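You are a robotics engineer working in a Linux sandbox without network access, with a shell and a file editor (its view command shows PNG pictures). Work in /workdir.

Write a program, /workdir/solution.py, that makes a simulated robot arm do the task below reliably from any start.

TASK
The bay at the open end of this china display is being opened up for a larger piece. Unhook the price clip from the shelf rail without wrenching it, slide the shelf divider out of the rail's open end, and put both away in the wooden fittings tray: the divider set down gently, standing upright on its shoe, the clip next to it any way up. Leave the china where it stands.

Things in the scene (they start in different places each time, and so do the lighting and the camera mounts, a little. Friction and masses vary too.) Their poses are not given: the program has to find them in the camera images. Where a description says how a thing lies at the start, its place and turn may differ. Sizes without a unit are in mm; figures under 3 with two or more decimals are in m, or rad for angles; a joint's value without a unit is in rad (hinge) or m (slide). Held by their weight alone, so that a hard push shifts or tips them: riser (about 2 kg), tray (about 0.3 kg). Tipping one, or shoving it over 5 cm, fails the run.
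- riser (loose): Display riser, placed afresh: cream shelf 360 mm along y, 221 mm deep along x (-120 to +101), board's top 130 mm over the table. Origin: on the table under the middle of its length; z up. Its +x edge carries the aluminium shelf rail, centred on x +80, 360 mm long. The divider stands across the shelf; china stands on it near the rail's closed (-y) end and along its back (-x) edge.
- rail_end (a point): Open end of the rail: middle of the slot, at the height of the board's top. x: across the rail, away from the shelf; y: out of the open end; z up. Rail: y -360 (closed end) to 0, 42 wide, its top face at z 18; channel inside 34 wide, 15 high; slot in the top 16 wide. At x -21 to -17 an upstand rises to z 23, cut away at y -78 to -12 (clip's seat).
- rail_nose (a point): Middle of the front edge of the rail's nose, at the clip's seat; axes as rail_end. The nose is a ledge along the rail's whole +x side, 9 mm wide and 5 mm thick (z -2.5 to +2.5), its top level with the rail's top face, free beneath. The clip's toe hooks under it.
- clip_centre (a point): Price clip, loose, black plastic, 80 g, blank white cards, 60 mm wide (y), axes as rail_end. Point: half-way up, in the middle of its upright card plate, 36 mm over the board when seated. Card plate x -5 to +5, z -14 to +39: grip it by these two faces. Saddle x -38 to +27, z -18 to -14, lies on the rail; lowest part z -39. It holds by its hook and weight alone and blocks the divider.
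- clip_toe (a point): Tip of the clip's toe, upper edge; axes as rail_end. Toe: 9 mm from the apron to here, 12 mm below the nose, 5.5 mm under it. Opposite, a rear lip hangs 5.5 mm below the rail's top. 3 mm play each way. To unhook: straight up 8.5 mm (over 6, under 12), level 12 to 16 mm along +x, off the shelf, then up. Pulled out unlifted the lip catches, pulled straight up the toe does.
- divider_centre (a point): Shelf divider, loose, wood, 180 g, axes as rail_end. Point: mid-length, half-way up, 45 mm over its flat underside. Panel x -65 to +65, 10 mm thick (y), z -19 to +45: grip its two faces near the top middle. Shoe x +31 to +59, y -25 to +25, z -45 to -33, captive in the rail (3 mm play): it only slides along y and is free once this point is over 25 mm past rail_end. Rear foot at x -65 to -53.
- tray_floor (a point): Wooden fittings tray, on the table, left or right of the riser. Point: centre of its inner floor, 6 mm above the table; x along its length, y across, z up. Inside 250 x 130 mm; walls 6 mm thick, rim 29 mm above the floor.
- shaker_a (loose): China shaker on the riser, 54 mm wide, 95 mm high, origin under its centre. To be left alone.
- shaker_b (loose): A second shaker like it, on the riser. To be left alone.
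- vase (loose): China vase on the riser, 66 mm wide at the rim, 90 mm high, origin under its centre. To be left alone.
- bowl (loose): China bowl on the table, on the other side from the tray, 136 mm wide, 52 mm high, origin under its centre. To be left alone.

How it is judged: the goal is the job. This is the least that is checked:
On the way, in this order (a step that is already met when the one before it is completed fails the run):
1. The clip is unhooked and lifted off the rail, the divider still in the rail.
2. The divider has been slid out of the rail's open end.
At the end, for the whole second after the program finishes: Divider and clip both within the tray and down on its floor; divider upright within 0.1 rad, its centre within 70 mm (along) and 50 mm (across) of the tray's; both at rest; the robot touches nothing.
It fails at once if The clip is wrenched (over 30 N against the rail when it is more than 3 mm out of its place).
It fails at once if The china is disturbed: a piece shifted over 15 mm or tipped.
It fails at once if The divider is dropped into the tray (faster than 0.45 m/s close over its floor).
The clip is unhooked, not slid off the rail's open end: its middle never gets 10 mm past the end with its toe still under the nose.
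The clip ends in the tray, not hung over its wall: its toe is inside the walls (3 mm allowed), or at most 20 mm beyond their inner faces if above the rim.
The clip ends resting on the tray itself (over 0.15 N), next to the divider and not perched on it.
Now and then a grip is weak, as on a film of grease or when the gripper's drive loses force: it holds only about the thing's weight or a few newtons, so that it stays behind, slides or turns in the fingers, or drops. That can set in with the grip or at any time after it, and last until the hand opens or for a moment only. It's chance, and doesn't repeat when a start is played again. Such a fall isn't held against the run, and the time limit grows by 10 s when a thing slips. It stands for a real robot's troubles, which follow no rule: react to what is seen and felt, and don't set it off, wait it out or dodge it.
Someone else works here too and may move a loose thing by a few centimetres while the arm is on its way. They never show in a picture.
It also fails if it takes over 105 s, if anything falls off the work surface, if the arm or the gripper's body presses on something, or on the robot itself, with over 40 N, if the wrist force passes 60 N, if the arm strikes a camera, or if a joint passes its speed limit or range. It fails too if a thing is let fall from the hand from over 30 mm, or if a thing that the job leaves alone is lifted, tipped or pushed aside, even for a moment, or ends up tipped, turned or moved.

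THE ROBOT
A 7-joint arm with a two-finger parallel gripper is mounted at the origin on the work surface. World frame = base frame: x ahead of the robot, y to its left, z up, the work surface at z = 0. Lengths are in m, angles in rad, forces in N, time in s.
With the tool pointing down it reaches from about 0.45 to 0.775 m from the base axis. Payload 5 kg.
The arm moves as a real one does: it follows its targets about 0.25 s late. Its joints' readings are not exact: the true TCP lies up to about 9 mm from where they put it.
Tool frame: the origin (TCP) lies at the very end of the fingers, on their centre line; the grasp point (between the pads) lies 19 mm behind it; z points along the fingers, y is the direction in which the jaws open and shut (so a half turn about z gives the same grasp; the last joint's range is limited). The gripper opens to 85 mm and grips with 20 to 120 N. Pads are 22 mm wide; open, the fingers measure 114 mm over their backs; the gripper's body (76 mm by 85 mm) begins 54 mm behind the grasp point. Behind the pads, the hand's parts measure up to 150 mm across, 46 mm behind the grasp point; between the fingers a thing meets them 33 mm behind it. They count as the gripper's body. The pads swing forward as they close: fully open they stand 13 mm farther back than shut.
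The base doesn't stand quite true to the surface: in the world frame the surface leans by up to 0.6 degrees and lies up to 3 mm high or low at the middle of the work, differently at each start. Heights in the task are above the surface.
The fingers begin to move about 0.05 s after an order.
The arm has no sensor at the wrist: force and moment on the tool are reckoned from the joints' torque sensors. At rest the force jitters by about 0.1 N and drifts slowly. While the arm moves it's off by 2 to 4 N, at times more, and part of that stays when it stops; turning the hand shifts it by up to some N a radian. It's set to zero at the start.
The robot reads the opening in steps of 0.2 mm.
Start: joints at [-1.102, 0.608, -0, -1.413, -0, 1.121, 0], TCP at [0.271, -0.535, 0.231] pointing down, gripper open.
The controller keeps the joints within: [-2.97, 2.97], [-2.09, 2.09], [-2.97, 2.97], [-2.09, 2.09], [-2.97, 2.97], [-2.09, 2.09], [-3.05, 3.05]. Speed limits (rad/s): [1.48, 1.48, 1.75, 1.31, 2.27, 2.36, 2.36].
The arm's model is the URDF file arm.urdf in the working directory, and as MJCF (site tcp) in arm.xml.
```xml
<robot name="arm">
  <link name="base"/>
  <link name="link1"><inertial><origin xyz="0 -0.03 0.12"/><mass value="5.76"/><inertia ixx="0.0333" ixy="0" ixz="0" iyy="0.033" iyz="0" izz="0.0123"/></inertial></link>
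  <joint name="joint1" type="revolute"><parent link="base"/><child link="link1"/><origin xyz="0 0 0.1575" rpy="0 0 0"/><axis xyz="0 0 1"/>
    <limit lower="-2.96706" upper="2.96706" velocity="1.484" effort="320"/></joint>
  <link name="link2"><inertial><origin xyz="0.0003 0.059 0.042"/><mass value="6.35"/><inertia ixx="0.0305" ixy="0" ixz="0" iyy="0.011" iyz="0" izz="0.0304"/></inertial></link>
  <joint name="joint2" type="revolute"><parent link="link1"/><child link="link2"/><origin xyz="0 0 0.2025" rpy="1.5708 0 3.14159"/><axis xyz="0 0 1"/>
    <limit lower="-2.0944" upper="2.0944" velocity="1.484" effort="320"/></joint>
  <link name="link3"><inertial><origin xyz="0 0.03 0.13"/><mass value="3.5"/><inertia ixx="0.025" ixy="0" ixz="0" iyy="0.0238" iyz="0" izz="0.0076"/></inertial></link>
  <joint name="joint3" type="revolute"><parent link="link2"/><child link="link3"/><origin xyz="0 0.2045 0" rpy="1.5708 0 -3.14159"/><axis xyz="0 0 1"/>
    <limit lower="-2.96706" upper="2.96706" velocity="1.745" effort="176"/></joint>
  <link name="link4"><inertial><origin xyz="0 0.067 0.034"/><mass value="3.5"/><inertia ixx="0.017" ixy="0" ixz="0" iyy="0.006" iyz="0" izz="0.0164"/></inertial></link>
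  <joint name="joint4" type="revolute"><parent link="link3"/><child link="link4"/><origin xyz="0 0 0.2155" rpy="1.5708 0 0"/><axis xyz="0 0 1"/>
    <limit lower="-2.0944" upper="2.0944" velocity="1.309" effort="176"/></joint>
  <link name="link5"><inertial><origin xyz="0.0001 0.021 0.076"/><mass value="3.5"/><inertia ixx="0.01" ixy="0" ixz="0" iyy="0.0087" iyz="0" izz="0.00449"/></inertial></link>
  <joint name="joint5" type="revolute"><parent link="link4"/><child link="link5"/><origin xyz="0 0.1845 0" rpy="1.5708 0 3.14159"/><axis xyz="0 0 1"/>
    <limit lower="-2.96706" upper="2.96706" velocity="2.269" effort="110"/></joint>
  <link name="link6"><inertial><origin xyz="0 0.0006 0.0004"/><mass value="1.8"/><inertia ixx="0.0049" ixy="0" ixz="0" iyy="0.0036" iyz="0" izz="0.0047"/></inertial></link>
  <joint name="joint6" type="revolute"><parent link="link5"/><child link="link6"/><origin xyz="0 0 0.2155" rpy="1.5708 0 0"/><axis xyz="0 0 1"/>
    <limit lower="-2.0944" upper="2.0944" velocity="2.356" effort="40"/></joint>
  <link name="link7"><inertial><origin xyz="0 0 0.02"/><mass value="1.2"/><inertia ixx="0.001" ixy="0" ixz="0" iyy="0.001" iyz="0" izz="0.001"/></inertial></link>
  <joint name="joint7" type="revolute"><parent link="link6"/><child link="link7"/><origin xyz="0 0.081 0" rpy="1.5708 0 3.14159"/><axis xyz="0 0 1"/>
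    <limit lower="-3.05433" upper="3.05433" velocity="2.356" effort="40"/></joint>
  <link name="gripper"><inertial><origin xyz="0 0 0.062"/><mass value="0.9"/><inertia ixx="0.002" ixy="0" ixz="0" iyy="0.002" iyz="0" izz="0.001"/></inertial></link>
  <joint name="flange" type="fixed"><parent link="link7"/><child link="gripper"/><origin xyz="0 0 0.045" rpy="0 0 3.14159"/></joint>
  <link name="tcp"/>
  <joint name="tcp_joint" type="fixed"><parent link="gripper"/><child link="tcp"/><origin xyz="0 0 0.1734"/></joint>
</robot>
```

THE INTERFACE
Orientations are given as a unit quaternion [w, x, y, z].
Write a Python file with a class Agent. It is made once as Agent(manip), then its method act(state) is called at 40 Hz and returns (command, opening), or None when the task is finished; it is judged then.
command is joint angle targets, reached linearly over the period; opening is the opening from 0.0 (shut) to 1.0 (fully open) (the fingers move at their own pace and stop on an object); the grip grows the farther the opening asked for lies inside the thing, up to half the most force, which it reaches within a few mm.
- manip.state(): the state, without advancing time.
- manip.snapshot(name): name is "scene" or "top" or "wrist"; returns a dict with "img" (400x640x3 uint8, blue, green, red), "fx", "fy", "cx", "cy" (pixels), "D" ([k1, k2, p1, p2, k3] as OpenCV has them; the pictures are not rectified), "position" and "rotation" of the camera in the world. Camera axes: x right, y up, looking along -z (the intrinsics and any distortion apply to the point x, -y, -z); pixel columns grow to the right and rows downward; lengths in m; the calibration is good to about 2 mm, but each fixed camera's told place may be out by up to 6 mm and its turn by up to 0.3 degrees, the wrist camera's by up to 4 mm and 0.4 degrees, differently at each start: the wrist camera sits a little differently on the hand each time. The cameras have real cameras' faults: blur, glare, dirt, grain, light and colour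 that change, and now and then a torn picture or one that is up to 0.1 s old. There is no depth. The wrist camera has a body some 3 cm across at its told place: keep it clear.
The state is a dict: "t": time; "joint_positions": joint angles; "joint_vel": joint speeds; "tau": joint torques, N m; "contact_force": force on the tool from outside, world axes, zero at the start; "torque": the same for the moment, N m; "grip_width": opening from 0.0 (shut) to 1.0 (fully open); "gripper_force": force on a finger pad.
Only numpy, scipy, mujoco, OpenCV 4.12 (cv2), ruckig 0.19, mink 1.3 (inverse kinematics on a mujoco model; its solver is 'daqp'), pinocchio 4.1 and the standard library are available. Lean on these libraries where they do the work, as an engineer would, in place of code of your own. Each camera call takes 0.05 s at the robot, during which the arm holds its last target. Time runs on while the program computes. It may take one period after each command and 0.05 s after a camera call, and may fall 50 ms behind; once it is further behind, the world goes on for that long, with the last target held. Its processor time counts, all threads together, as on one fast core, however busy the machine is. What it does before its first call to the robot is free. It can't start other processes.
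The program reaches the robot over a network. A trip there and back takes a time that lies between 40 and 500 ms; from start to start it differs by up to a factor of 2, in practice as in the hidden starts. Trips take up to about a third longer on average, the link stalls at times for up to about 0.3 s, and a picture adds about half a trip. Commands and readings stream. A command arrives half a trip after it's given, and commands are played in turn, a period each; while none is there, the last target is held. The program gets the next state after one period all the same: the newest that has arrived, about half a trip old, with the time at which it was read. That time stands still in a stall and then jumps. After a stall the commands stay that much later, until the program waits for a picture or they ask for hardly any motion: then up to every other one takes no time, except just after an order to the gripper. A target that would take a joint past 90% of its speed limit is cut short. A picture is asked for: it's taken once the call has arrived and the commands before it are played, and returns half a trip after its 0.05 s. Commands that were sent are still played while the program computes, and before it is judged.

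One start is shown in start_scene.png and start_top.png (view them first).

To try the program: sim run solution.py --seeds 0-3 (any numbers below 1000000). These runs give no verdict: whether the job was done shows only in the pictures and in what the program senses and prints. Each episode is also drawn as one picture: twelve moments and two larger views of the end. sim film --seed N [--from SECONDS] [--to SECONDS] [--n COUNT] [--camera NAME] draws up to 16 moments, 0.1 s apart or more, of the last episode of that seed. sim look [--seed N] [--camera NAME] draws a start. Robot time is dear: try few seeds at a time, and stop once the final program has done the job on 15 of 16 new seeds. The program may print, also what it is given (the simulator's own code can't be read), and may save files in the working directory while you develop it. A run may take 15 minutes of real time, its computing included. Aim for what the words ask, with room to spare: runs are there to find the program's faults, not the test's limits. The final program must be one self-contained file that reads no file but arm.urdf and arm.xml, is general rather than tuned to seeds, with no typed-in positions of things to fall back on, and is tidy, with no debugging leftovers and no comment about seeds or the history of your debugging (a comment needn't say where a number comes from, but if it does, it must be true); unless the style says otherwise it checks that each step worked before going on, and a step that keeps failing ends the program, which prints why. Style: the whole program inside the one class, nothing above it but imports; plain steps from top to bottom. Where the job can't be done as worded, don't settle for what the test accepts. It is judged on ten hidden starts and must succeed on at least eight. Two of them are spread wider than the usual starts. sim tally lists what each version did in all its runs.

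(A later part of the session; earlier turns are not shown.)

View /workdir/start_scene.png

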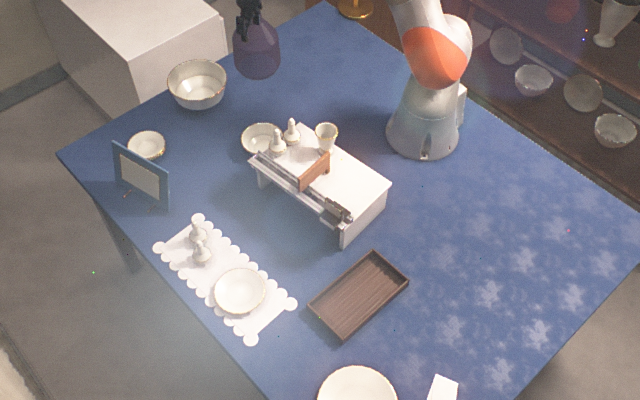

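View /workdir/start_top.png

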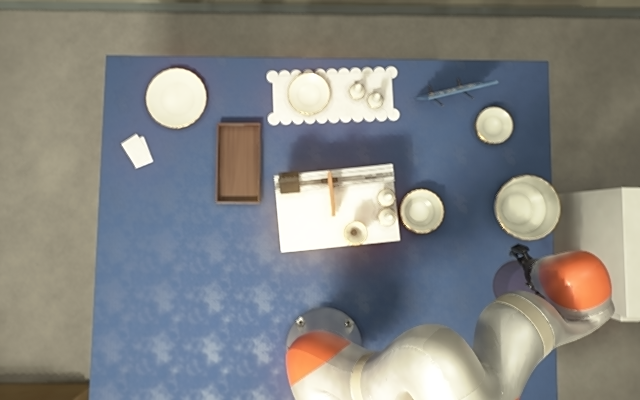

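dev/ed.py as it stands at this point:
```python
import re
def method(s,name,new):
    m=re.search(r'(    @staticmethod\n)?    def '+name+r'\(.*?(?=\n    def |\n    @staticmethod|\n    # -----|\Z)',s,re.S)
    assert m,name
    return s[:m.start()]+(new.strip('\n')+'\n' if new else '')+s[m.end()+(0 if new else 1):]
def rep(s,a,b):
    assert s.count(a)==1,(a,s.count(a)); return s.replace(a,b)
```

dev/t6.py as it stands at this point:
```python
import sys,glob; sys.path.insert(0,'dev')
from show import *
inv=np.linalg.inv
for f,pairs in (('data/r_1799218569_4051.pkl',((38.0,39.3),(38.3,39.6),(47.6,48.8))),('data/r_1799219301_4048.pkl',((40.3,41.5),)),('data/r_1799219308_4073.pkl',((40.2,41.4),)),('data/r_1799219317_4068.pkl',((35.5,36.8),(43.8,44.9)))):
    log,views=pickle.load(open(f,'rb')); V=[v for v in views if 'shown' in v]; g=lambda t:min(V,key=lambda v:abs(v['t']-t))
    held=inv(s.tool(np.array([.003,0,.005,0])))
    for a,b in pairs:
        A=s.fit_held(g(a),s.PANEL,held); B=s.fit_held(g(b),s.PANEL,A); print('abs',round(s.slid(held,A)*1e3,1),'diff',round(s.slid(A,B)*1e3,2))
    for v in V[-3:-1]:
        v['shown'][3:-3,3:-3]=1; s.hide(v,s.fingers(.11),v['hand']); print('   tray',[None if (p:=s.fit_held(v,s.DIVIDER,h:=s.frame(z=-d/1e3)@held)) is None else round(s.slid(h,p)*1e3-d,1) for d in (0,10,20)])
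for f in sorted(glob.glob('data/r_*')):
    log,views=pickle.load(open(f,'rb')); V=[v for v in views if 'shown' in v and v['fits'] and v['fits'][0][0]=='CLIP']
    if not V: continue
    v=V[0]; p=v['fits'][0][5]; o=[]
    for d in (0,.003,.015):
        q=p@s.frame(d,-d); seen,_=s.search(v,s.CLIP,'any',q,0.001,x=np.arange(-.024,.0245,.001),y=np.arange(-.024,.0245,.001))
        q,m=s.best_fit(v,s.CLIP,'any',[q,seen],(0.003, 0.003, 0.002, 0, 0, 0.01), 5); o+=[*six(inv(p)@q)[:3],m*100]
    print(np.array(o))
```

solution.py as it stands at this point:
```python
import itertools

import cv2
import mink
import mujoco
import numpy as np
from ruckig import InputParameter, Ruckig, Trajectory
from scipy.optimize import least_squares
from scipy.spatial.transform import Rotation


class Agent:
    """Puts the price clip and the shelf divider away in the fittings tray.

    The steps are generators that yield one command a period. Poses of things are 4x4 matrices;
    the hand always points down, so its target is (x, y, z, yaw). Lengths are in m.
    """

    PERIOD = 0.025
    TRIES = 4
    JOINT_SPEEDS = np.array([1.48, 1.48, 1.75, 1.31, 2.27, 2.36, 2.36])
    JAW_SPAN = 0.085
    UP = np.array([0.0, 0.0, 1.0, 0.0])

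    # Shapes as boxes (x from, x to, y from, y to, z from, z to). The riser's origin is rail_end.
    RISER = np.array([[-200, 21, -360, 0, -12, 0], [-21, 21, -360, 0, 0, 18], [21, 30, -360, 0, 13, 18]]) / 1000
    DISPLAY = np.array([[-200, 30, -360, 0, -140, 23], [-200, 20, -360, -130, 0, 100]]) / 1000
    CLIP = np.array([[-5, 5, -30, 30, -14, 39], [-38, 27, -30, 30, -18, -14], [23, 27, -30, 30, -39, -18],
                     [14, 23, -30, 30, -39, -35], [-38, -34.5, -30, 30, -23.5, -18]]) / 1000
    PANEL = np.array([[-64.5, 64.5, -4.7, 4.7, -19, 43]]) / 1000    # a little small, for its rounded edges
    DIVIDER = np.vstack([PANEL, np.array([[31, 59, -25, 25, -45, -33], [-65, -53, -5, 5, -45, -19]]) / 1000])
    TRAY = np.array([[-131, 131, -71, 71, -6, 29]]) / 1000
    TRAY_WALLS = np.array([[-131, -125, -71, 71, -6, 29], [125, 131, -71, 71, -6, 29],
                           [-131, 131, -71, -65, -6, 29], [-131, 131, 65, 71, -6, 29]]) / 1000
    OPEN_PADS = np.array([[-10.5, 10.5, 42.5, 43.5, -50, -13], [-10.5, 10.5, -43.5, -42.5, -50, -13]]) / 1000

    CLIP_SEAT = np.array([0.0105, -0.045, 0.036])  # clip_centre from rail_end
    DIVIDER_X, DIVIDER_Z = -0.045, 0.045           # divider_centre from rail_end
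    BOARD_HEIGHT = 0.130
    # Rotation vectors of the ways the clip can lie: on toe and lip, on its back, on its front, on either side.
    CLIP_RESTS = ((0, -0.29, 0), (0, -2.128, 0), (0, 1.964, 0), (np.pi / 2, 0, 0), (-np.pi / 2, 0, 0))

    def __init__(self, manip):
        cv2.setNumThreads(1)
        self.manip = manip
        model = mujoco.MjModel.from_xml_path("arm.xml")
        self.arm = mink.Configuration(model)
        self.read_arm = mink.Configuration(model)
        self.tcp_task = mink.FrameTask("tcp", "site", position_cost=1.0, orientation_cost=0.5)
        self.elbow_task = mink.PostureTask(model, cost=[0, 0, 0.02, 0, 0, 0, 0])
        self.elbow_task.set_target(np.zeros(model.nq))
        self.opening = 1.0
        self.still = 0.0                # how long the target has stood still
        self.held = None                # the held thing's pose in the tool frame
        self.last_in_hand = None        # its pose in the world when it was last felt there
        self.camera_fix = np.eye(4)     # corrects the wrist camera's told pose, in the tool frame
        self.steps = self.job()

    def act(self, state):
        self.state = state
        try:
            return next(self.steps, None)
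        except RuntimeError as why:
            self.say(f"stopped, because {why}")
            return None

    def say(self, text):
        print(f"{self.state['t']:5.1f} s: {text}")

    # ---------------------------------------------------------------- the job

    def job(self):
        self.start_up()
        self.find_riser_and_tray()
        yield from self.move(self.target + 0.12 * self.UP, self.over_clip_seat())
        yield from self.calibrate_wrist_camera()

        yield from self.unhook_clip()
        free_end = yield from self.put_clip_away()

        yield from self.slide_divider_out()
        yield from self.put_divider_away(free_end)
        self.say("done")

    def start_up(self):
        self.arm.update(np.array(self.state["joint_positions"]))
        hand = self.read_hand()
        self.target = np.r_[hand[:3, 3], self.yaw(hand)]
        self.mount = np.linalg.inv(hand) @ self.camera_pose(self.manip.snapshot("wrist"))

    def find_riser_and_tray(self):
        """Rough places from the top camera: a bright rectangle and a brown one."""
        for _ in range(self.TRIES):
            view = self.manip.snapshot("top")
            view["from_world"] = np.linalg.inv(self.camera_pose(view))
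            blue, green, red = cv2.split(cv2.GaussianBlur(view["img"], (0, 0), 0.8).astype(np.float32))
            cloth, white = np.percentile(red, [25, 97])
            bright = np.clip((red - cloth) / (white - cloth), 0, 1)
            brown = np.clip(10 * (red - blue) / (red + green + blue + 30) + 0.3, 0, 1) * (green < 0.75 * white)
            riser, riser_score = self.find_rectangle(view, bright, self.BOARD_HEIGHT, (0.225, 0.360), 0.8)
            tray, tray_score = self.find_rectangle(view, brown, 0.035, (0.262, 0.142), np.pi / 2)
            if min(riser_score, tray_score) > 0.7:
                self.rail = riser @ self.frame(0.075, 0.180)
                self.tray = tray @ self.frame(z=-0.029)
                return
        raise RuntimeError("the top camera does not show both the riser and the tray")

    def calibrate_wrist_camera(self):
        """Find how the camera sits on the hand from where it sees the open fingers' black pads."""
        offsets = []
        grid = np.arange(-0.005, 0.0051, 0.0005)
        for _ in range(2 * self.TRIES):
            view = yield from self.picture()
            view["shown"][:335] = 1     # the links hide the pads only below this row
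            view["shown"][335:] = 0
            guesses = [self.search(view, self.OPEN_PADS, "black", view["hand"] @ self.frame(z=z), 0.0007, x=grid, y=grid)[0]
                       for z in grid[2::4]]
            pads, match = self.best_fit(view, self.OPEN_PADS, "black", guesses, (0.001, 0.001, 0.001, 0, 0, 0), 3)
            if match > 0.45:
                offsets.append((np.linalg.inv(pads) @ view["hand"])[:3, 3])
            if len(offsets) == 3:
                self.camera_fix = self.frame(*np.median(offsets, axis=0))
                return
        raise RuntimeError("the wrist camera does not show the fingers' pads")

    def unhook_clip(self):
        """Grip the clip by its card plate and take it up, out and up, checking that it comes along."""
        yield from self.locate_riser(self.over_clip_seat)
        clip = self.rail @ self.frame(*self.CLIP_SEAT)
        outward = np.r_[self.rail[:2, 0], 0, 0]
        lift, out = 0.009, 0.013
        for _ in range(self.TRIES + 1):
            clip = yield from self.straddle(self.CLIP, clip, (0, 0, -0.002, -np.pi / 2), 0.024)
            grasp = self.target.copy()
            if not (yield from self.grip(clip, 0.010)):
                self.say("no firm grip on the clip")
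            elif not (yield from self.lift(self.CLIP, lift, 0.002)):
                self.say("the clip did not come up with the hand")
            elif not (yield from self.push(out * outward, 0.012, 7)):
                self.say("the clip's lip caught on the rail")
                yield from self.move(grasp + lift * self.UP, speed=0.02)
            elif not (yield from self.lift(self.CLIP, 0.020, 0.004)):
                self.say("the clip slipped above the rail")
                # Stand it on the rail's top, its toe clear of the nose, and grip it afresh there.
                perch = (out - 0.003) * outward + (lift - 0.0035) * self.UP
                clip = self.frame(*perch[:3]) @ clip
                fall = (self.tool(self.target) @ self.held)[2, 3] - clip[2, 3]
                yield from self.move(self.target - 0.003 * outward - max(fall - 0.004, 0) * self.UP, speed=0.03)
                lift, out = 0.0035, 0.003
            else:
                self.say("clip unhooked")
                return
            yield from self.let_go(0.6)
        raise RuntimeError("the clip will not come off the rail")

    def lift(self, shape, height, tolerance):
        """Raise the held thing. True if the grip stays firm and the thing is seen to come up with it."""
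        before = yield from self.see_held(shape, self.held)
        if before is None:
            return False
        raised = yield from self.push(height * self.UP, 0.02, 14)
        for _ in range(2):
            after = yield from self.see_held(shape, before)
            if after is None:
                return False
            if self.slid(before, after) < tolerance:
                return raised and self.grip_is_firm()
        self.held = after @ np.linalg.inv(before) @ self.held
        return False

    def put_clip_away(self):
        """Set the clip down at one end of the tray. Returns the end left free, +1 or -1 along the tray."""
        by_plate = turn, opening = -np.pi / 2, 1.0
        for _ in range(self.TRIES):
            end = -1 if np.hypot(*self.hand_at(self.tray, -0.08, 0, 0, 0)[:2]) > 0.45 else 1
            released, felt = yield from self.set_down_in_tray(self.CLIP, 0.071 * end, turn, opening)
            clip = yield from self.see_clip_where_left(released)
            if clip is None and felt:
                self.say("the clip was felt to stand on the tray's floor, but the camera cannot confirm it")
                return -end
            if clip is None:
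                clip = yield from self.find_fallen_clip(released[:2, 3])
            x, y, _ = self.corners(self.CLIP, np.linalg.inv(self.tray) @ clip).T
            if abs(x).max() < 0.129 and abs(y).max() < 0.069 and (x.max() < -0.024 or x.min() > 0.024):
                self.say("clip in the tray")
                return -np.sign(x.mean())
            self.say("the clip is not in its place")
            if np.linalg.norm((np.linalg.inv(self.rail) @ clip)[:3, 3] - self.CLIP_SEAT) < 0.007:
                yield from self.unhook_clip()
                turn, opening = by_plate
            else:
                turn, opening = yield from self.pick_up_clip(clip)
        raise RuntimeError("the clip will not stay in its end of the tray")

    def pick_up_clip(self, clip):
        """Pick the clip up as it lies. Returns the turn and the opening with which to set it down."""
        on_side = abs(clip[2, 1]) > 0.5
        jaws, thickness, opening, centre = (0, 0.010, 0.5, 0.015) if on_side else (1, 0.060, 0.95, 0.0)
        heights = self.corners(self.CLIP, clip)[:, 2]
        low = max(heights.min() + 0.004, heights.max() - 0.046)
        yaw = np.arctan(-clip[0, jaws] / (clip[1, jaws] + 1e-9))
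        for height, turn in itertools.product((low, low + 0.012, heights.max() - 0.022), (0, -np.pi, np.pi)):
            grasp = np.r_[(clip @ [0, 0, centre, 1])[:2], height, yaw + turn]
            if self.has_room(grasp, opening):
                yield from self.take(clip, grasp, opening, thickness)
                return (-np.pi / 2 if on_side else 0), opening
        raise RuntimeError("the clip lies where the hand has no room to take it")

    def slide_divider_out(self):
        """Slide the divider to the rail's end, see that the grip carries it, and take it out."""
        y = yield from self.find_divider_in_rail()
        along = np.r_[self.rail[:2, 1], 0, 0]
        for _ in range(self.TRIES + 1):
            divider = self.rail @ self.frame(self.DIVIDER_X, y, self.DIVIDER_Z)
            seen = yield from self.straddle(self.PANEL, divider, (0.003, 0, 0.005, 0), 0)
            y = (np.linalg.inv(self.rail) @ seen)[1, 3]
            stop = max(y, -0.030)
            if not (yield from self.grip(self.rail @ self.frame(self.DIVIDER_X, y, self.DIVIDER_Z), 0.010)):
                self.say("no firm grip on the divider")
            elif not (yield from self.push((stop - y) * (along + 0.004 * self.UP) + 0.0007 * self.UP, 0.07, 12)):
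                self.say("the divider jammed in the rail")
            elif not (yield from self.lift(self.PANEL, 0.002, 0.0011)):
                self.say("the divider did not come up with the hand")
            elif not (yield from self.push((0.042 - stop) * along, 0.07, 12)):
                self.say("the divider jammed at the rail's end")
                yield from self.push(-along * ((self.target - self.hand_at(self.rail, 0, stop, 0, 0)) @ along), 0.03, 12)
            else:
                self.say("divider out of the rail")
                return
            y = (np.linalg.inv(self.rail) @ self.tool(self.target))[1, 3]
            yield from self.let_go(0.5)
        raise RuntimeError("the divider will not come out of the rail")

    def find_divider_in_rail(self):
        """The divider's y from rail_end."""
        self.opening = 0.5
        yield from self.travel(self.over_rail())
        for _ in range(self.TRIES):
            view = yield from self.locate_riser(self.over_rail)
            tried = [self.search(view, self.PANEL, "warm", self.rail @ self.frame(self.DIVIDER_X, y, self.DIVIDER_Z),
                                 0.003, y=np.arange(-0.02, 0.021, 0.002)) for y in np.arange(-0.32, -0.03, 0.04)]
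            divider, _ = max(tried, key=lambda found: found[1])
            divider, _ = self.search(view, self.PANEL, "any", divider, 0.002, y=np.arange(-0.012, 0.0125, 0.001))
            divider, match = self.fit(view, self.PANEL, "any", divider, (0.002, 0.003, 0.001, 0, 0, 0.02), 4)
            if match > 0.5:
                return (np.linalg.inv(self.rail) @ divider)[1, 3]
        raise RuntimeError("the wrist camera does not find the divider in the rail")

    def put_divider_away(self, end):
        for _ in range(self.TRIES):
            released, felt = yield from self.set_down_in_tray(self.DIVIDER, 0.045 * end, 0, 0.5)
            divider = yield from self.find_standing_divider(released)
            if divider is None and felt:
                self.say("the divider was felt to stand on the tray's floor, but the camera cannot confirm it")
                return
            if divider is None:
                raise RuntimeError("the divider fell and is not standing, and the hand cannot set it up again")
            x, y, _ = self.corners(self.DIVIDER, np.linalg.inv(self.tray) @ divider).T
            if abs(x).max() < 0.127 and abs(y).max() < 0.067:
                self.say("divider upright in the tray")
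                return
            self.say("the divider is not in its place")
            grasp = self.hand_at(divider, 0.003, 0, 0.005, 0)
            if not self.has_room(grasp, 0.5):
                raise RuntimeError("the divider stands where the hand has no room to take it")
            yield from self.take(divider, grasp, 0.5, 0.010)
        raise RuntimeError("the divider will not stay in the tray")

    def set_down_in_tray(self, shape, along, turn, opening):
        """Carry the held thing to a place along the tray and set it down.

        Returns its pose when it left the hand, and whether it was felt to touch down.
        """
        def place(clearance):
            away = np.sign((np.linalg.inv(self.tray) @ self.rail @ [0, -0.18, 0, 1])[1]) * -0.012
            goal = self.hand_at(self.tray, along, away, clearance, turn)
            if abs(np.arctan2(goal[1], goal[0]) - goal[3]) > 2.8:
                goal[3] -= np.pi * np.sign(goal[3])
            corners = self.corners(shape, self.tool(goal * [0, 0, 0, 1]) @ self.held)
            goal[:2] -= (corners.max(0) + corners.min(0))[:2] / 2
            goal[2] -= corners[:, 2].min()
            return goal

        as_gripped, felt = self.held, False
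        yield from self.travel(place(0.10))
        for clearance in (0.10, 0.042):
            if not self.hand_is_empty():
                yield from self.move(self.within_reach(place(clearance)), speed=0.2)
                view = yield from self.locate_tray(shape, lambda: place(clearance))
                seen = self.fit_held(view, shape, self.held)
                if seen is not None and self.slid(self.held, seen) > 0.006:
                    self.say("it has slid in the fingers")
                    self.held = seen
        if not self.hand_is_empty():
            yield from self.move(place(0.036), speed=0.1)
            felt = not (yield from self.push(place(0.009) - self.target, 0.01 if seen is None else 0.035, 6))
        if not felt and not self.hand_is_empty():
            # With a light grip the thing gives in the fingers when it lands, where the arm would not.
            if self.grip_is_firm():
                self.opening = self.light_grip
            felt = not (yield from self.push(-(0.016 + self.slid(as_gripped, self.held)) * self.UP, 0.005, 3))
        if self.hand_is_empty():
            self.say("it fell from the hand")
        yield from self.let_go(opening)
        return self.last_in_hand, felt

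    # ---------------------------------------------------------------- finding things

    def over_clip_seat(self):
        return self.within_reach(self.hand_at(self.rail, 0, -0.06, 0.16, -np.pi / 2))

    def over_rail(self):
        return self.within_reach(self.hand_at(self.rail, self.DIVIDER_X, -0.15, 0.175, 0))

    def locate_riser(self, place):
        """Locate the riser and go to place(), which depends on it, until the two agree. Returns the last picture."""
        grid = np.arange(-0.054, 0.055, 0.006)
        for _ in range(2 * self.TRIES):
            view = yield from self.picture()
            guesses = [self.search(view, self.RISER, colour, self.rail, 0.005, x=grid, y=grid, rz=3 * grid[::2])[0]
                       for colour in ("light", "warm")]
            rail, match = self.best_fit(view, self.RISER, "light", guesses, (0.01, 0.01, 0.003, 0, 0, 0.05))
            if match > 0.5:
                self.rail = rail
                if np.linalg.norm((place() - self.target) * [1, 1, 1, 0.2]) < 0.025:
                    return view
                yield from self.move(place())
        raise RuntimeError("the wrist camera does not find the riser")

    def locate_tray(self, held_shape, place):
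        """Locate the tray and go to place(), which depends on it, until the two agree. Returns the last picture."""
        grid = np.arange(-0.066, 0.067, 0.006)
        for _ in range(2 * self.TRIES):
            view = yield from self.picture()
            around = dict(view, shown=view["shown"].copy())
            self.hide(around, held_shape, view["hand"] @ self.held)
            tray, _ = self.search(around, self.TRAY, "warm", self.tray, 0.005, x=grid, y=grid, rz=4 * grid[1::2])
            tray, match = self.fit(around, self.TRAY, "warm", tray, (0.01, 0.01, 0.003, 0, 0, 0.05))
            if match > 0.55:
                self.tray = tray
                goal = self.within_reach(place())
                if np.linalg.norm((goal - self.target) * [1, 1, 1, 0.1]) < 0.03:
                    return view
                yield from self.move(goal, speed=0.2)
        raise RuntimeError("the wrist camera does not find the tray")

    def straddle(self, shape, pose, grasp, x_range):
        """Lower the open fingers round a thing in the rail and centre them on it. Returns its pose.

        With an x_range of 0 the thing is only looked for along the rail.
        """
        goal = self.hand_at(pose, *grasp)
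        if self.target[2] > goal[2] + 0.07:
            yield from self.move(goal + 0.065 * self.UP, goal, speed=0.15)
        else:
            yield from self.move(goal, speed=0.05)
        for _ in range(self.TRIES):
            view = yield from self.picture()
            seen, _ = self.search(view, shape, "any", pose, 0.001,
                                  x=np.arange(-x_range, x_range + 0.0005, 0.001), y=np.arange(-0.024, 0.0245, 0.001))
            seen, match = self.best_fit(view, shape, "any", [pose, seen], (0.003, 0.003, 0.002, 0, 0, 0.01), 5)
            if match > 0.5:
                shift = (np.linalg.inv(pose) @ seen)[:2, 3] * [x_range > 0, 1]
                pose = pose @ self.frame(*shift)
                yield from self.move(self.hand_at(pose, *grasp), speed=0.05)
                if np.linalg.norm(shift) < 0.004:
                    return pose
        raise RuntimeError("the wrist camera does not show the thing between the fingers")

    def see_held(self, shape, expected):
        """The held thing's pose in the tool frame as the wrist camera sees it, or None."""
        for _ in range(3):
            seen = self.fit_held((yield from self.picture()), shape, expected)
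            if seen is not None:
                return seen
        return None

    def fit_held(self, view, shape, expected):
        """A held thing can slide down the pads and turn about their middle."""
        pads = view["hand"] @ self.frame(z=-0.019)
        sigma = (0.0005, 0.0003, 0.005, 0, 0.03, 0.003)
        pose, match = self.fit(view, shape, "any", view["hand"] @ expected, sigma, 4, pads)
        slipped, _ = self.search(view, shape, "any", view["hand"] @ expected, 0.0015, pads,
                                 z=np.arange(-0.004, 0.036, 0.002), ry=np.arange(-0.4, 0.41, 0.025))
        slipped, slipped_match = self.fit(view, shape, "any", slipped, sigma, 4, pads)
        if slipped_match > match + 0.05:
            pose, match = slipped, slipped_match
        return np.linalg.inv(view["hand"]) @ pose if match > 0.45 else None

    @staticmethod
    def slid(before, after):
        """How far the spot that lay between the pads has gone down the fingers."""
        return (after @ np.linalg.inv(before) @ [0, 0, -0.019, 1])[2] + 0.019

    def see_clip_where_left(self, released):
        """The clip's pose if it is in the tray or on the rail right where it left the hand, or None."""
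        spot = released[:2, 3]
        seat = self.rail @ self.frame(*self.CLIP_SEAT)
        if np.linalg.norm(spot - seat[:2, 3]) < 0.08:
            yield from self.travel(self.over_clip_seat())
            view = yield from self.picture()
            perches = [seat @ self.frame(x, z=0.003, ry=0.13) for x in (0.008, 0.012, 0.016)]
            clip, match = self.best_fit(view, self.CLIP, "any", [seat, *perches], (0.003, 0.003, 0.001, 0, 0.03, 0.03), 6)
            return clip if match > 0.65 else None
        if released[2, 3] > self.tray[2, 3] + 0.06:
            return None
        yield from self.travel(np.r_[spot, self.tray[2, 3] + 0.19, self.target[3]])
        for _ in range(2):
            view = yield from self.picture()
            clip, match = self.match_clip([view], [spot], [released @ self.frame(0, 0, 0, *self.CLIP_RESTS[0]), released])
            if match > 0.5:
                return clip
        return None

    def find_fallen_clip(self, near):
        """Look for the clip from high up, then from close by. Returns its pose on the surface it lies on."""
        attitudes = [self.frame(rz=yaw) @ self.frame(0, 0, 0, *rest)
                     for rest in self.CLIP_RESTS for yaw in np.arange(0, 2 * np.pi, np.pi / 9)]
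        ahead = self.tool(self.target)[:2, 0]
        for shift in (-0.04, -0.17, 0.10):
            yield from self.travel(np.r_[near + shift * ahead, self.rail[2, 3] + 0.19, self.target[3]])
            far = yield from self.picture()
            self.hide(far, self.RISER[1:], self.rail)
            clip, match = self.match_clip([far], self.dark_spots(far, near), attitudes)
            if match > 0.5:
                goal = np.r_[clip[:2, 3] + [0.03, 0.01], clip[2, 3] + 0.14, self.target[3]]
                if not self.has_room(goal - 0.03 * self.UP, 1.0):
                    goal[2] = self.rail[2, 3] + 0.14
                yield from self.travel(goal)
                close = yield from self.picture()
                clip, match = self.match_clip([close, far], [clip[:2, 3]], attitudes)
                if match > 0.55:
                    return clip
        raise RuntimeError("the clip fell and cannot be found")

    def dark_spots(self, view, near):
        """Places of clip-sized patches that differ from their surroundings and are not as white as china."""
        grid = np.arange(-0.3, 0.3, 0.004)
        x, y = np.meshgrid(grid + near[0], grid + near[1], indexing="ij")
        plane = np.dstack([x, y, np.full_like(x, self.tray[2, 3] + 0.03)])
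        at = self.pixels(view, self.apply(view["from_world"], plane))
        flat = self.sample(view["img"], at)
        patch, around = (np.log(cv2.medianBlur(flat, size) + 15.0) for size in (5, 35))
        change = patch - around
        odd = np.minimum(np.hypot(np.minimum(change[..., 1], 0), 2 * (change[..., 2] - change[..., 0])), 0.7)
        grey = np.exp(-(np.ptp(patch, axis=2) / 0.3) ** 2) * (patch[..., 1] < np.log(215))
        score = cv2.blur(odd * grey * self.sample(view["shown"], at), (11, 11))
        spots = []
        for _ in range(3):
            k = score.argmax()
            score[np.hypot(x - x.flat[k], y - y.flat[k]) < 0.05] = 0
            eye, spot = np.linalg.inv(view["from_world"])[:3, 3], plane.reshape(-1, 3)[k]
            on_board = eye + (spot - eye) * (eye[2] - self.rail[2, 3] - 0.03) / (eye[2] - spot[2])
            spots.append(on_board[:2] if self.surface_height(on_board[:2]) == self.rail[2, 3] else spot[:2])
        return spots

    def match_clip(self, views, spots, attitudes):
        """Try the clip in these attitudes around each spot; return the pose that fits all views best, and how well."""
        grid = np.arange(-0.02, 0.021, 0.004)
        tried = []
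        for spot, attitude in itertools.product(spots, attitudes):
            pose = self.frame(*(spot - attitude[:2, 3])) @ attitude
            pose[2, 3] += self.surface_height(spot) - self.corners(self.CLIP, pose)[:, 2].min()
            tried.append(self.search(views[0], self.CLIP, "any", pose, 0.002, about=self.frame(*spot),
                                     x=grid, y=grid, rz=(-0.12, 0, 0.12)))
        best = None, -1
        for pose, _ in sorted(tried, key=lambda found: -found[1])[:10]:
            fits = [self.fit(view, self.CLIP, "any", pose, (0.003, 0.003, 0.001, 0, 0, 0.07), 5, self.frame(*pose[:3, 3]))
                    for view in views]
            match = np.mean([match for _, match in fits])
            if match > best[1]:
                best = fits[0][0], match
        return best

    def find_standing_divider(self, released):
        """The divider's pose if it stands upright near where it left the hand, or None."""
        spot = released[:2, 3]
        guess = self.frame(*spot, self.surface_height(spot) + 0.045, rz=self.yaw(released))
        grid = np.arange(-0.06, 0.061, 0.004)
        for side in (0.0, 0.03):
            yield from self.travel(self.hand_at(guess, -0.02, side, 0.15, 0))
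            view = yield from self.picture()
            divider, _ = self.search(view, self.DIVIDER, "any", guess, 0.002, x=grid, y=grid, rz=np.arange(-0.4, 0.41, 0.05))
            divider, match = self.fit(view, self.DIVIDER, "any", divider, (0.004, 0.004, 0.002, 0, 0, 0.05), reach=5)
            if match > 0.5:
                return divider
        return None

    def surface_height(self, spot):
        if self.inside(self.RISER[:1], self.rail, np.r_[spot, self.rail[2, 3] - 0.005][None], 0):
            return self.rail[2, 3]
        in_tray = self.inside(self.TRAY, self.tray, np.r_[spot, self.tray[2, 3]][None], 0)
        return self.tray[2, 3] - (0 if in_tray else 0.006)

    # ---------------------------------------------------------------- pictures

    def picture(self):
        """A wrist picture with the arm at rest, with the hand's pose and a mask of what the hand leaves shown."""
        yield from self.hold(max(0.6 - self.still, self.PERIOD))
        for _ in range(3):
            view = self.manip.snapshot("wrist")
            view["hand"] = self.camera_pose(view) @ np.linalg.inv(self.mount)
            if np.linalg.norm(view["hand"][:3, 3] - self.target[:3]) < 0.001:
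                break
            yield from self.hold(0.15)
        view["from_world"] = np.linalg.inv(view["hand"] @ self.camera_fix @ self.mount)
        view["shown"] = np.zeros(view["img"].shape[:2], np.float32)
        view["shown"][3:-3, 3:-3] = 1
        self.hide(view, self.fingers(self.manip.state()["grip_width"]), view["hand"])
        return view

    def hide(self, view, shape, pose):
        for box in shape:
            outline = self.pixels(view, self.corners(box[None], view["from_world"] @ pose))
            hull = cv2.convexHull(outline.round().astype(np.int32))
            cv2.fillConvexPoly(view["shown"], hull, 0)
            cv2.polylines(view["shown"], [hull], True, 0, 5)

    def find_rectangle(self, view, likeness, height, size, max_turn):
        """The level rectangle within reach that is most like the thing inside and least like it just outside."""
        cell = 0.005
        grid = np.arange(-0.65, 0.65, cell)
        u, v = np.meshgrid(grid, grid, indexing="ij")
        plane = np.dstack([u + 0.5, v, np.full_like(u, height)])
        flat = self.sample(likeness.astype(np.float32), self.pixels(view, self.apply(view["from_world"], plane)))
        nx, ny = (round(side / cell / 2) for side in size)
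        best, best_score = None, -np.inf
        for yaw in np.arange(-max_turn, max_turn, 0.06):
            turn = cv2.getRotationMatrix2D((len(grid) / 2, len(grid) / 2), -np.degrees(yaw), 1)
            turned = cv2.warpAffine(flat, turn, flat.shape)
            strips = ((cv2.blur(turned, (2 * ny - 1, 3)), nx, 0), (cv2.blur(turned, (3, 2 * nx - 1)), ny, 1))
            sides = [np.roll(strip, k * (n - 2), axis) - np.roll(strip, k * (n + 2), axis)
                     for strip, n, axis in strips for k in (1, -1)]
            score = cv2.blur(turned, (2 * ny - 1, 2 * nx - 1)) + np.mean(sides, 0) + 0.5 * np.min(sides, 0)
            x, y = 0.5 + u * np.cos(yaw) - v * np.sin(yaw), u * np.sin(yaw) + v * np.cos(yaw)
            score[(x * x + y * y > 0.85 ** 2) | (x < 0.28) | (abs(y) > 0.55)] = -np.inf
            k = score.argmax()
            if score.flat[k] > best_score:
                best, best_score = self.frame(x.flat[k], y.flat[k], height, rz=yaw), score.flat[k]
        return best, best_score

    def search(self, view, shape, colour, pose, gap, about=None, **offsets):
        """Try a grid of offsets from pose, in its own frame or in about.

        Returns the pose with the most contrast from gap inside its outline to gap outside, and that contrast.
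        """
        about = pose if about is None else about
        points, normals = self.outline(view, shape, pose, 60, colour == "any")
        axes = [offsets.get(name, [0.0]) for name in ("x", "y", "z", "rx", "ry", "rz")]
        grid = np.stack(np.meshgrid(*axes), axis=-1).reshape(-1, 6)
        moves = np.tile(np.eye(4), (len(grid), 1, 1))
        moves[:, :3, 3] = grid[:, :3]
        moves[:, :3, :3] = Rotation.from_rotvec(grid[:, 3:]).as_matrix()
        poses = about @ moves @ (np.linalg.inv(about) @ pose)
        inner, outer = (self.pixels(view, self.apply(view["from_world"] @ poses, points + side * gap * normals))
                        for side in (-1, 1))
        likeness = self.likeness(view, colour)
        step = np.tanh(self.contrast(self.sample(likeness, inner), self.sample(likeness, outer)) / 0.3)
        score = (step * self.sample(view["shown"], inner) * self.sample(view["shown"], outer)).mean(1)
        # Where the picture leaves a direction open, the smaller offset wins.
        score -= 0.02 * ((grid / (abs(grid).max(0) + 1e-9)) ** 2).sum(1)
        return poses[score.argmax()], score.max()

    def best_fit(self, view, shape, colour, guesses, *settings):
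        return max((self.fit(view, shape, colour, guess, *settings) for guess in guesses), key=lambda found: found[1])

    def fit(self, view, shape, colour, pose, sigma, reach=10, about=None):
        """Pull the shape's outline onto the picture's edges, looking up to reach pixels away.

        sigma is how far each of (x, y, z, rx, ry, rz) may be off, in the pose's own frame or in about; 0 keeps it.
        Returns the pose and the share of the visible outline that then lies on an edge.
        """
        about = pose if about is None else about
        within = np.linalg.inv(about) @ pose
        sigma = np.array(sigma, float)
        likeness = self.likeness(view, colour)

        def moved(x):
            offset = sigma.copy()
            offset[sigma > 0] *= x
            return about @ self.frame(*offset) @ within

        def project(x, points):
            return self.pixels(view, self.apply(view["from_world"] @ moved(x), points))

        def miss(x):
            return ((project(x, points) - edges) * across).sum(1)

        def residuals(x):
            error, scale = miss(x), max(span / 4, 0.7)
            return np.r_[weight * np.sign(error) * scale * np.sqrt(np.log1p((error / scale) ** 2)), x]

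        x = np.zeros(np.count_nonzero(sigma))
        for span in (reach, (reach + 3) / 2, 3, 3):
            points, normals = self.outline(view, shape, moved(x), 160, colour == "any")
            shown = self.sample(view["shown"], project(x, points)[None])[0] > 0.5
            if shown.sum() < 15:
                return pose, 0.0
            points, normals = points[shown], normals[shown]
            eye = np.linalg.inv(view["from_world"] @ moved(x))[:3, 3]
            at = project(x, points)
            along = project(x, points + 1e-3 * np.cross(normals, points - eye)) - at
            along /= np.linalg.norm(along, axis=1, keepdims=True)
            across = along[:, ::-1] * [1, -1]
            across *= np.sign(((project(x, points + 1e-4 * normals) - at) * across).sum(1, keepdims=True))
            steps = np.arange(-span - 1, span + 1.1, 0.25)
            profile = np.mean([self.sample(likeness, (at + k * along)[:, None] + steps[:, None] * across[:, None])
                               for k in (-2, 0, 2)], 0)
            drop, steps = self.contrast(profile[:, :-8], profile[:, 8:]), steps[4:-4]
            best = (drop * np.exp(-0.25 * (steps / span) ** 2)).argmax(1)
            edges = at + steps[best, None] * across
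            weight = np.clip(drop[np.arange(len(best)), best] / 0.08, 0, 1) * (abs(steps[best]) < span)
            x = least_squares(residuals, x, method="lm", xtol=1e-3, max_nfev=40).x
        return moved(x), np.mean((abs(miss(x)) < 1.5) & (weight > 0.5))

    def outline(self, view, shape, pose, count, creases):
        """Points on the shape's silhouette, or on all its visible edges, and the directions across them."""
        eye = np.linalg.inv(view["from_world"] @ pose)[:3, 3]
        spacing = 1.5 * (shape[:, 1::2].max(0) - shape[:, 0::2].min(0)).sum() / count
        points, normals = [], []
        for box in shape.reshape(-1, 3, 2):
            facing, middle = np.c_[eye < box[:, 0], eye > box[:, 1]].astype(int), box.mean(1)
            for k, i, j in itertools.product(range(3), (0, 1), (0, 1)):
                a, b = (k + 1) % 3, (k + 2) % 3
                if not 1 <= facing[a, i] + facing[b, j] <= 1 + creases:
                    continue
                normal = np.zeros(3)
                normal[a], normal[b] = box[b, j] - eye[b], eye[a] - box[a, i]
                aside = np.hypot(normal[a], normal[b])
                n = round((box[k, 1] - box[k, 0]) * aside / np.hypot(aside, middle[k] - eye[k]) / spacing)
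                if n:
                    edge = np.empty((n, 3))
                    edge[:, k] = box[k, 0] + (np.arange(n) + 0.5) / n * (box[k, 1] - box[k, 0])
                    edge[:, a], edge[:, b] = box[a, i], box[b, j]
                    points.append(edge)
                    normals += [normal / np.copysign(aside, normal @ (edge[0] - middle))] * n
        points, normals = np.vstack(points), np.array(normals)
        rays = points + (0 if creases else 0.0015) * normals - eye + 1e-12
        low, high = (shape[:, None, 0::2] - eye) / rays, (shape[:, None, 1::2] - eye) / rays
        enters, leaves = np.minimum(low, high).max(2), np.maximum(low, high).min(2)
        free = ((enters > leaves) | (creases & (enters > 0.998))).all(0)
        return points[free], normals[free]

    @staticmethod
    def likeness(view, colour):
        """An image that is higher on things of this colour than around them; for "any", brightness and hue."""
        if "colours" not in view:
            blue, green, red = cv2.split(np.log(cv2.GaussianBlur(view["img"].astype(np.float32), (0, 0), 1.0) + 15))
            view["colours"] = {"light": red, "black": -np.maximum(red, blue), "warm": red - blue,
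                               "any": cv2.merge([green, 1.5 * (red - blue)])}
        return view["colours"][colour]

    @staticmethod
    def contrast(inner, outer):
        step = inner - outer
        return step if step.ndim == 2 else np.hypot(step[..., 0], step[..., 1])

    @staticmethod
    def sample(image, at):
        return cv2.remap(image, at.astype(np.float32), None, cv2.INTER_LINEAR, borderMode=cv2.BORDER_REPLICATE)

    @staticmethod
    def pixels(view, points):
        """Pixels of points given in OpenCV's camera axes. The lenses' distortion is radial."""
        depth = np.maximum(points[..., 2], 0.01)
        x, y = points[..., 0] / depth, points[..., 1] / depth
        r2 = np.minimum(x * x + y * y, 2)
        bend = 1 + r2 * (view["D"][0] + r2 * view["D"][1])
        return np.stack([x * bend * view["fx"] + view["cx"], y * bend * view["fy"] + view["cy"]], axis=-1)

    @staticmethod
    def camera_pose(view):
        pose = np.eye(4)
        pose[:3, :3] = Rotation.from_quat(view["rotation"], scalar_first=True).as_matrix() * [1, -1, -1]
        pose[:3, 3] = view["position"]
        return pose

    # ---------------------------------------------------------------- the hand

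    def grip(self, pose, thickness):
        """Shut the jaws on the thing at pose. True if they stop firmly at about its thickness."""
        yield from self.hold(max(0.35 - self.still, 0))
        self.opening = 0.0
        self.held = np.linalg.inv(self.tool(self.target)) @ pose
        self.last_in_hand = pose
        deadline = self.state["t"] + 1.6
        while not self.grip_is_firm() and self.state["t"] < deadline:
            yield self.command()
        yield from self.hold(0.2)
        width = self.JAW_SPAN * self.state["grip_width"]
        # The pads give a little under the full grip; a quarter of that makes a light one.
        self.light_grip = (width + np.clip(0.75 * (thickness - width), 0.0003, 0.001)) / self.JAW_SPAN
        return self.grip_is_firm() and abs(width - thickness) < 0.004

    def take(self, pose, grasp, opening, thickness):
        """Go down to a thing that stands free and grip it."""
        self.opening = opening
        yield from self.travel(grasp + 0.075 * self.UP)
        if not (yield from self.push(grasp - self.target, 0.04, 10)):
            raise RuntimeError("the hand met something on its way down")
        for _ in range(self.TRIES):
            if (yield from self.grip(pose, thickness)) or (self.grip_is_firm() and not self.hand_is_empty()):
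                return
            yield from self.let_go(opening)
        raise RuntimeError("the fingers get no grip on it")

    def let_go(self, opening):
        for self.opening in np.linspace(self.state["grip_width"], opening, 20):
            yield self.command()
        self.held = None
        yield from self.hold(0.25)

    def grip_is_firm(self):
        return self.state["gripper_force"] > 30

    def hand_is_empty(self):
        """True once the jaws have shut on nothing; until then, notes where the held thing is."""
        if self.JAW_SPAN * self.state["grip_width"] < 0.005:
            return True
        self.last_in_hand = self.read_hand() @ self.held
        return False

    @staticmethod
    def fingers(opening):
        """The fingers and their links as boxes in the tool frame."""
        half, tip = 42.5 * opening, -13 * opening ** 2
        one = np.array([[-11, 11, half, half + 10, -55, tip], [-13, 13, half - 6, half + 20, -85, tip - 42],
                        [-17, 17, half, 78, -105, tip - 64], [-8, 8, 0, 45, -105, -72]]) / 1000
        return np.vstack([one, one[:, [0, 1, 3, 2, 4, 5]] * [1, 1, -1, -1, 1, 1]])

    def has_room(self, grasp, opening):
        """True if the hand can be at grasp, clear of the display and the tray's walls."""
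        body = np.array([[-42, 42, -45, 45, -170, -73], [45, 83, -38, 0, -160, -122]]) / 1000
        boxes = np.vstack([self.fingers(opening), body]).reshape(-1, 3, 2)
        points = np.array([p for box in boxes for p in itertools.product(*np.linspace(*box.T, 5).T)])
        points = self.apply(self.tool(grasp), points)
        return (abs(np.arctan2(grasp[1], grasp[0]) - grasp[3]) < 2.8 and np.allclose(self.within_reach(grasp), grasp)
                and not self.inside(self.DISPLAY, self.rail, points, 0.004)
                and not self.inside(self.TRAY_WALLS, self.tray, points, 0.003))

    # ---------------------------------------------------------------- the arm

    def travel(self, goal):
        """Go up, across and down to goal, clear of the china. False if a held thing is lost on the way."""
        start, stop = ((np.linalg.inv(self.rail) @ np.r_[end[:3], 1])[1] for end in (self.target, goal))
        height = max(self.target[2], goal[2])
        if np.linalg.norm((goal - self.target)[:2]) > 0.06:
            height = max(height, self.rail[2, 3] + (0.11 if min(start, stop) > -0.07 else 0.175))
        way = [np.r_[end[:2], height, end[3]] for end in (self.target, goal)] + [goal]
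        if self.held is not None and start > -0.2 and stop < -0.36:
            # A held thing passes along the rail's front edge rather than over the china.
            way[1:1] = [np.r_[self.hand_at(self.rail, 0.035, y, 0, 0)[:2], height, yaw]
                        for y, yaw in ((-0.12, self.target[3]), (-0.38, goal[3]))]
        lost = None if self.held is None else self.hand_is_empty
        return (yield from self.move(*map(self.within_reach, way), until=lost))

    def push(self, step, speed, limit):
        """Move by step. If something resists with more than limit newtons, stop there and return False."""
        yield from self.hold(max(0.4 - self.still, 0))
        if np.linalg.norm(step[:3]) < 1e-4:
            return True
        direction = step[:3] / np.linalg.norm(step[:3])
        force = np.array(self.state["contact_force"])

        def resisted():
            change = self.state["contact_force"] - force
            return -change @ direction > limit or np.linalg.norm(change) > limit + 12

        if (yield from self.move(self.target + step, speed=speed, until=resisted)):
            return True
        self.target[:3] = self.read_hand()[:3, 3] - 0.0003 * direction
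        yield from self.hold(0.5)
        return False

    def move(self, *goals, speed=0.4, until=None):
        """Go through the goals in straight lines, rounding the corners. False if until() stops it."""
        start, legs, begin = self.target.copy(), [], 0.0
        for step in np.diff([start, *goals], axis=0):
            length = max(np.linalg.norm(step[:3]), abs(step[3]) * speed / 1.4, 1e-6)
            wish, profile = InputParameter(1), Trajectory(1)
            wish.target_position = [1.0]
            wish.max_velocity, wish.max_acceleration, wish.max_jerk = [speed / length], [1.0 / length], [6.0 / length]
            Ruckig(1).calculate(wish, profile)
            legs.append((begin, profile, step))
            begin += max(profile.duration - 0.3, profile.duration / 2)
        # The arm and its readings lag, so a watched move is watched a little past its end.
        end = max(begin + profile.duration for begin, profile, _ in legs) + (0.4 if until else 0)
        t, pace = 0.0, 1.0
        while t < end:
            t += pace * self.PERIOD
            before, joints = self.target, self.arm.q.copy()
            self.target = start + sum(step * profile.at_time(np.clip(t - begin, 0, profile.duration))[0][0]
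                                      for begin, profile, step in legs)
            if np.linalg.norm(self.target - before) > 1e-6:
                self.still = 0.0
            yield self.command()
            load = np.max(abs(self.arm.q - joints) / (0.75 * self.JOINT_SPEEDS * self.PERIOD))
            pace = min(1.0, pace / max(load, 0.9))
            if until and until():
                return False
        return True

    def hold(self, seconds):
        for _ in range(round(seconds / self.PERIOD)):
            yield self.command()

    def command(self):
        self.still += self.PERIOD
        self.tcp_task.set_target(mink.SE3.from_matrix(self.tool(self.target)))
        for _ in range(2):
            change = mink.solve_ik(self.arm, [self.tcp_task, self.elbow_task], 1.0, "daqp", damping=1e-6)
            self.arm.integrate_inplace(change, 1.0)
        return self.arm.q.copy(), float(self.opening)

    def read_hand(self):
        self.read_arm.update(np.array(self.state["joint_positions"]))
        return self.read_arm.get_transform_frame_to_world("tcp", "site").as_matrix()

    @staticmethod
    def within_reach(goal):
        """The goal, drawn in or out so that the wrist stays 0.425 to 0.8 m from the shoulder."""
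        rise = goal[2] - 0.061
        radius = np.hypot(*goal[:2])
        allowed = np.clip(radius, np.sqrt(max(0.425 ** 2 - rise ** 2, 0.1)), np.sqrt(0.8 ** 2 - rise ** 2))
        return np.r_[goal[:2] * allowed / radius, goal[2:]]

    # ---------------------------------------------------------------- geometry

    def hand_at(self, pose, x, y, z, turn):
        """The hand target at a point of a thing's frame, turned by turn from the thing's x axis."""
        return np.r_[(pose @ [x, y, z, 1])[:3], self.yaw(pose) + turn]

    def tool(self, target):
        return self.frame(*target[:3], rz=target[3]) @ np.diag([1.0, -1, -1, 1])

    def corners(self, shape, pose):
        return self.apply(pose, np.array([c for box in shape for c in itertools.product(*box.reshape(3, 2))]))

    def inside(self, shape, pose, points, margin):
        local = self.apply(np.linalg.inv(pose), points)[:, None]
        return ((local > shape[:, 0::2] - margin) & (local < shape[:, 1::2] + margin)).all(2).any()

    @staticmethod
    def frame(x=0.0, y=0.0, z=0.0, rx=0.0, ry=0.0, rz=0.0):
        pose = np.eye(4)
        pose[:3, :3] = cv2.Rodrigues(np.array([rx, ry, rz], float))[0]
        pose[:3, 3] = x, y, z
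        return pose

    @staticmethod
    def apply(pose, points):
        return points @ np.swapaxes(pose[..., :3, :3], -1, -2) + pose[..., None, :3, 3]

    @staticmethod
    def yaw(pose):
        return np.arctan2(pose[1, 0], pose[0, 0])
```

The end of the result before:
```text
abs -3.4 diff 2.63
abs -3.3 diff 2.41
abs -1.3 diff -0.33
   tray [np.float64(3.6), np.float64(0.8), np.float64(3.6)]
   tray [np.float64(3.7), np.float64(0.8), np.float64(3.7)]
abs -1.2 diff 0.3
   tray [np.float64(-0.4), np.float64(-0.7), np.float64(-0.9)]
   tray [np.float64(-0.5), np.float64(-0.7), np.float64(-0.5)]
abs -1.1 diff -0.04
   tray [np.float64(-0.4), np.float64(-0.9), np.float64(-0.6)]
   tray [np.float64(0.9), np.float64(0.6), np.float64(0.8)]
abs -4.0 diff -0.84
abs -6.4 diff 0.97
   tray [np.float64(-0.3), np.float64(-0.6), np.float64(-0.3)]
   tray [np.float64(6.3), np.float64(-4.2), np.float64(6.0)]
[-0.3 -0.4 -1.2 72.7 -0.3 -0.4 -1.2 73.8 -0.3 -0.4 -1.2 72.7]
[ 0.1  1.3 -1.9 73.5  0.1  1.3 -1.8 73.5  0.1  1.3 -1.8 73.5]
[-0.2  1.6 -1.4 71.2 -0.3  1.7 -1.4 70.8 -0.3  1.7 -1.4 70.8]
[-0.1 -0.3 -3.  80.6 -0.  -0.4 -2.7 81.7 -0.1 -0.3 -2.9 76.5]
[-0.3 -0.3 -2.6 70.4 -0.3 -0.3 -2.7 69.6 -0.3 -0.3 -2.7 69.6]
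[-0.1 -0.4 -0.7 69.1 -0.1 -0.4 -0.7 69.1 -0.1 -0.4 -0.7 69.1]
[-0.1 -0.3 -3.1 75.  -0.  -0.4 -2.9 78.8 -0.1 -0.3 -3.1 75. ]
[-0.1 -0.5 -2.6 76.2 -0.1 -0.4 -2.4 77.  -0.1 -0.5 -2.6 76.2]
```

```bash
cd /workdir; python - <<'E'
import sys; sys.path.insert(0,'dev')
from ed import *
s=open('solution.py').read()
s=rep(s,'''        return np.linalg.inv(view["hand"]) @ pose if match > 0.45''','''        pose, match = self.fit(view, shape, "any", pose, sigma, 3, pads)
        return np.linalg.inv(view["hand"]) @ pose if match > 0.45''')
open('solution.py','w').write(s)
E
python dev/t6.py | grep abs; cat solution.py dev/shim.py > dev/run.py; sim run dev/run.py --seeds 5-10
```

```text
abs -3.2 diff 2.74
abs -3.5 diff 2.98
abs -1.8 diff 0.11
abs -1.1 diff 0.26
abs -1.2 diff 0.18
abs -2.9 diff -1.94
abs -5.2 diff 0.75
seed 5: ran (53.49 s, 3.35 s of it while the program computed)
  peaks (forces smoothed over 0.04 s; joint_speed as a share of its limit): {'wrist_N': 18.92, 'joint_speed': 0.75}
  printed:
     15.3 clip unhooked   [ -0.4 0.2]
     27.3 clip in the tray   [ 0.4 -3.1 rel z4.4 g7 Fmax19]
     40.2 divider out of the rail   [ 0.2]
     51.5 divider upright in the tray   [ 1.1 -1.0 rel z3.6 g7 Fmax21]
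     51.5 done   []
    file data/r_1799219948_4068.pkl trip 0.15
seed 6: ran (21.14 s, 2.22 s of it while the program computed)
  peaks (forces smoothed over 0.04 s; joint_speed as a share of its limit): {'wrist_N': 5.53, 'joint_speed': 0.6}
  printed:
     15.3 the clip slipped above the rail   [ -0.3 -0.2]
     19.2 stopped, because the wrist camera does not show the thing between the fingers   [ rel z130.3 g15 Fmax4]
    file data/r_1799219873_4453.pkl trip 0.12
seed 7: ran (52.68 s, 3.73 s of it while the program computed)
  peaks (forces smoothed over 0.04 s; joint_speed as a share of its limit): {'wrist_N': 18.06, 'joint_speed': 0.74}
  printed:
     14.9 clip unhooked   [ -0.5 0.2]
     26.9 clip in the tray   [ 0.4 -0.9 rel z2.7 g7 Fmax17]
     39.9 divider out of the rail   [ 0.1]
     50.6 divider upright in the tray   [ 0.2 -0.3 rel z4.1 g7 Fmax19]
     50.6 done   []
    file data/r_1799219947_3858.pkl trip 0.09
seed 8: ran (57.52 s, 2.71 s of it while the program computed)
  peaks (forces smoothed over 0.04 s; joint_speed as a share of its limit): {'wrist_N': 19.31, 'joint_speed': 0.64}; upsets: ['tray was moved 16 mm at 20.3 s']
  printed:
     16.0 clip unhooked   [ -0.2 0.4]
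     28.7 clip in the tray   [ 2.5 0.3 rel z6.6 g7 Fmax20]
     41.9 divider out of the rail   [ -0.5]
     55.6 divider upright in the tray   [ 1.2 1.7 rel z2.1 g7 Fmax20]
     55.6 done   []
    file data/r_1799219952_4342.pkl trip 0.16
seed 9: ran (58.4 s, 3.88 s of it while the program computed)
  peaks (forces smoothed over 0.04 s; joint_speed as a share of its limit): {'wrist_N': 17.11, 'joint_speed': 0.58}; upsets: ['tray was moved 22 mm at 19.1 s']
  printed:
     14.9 clip unhooked   [ 0.2 0.8]
     29.1 clip in the tray   [ 1.8 -0.3 rel z6.3 g7 Fmax18]
     42.3 divider out of the rail   [ 0.3]
     56.0 divider upright in the tray   [ 1.3 -0.4 rel z1.3 g7 Fmax18]
     56.0 done   []
    file data/r_1799220027_4180.pkl trip 0.13
seed 10: ran (59.5 s, 3.72 s of it while the program computed)
  peaks (forces smoothed over 0.04 s; joint_speed as a share of its limit): {'wrist_N': 18.01, 'joint_speed': 0.74}
  printed:
     15.9 clip unhooked   [ -0.1 -1.4]
     27.4 clip in the tray   [ 0.2 -1.9 rel z5.0 g7 Fmax19]
     38.7 the divider did not come up with the hand   [ 1.6 1.6]
     46.0 divider out of the rail   [ rel z125.1 g60 Fmax4 0.7]
     57.3 divider upright in the tray   [ -0.2 -0.7 rel z3.3 g7 Fmax18]
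     57.3 done   []
    file data/r_1799220105_4446.pkl trip 0.16
seed 5 drawn, picture: /workdir/pics/film_19_5.png
seed 6 drawn, picture: /workdir/pics/film_19_6.png
seed 7 drawn, picture: /workdir/pics/film_19_7.png
seed 8 drawn, picture: /workdir/pics/film_19_8.png
seed 9 drawn, picture: /workdir/pics/film_19_9.png
seed 10 drawn, picture: /workdir/pics/film_19_10.png
6 run
```

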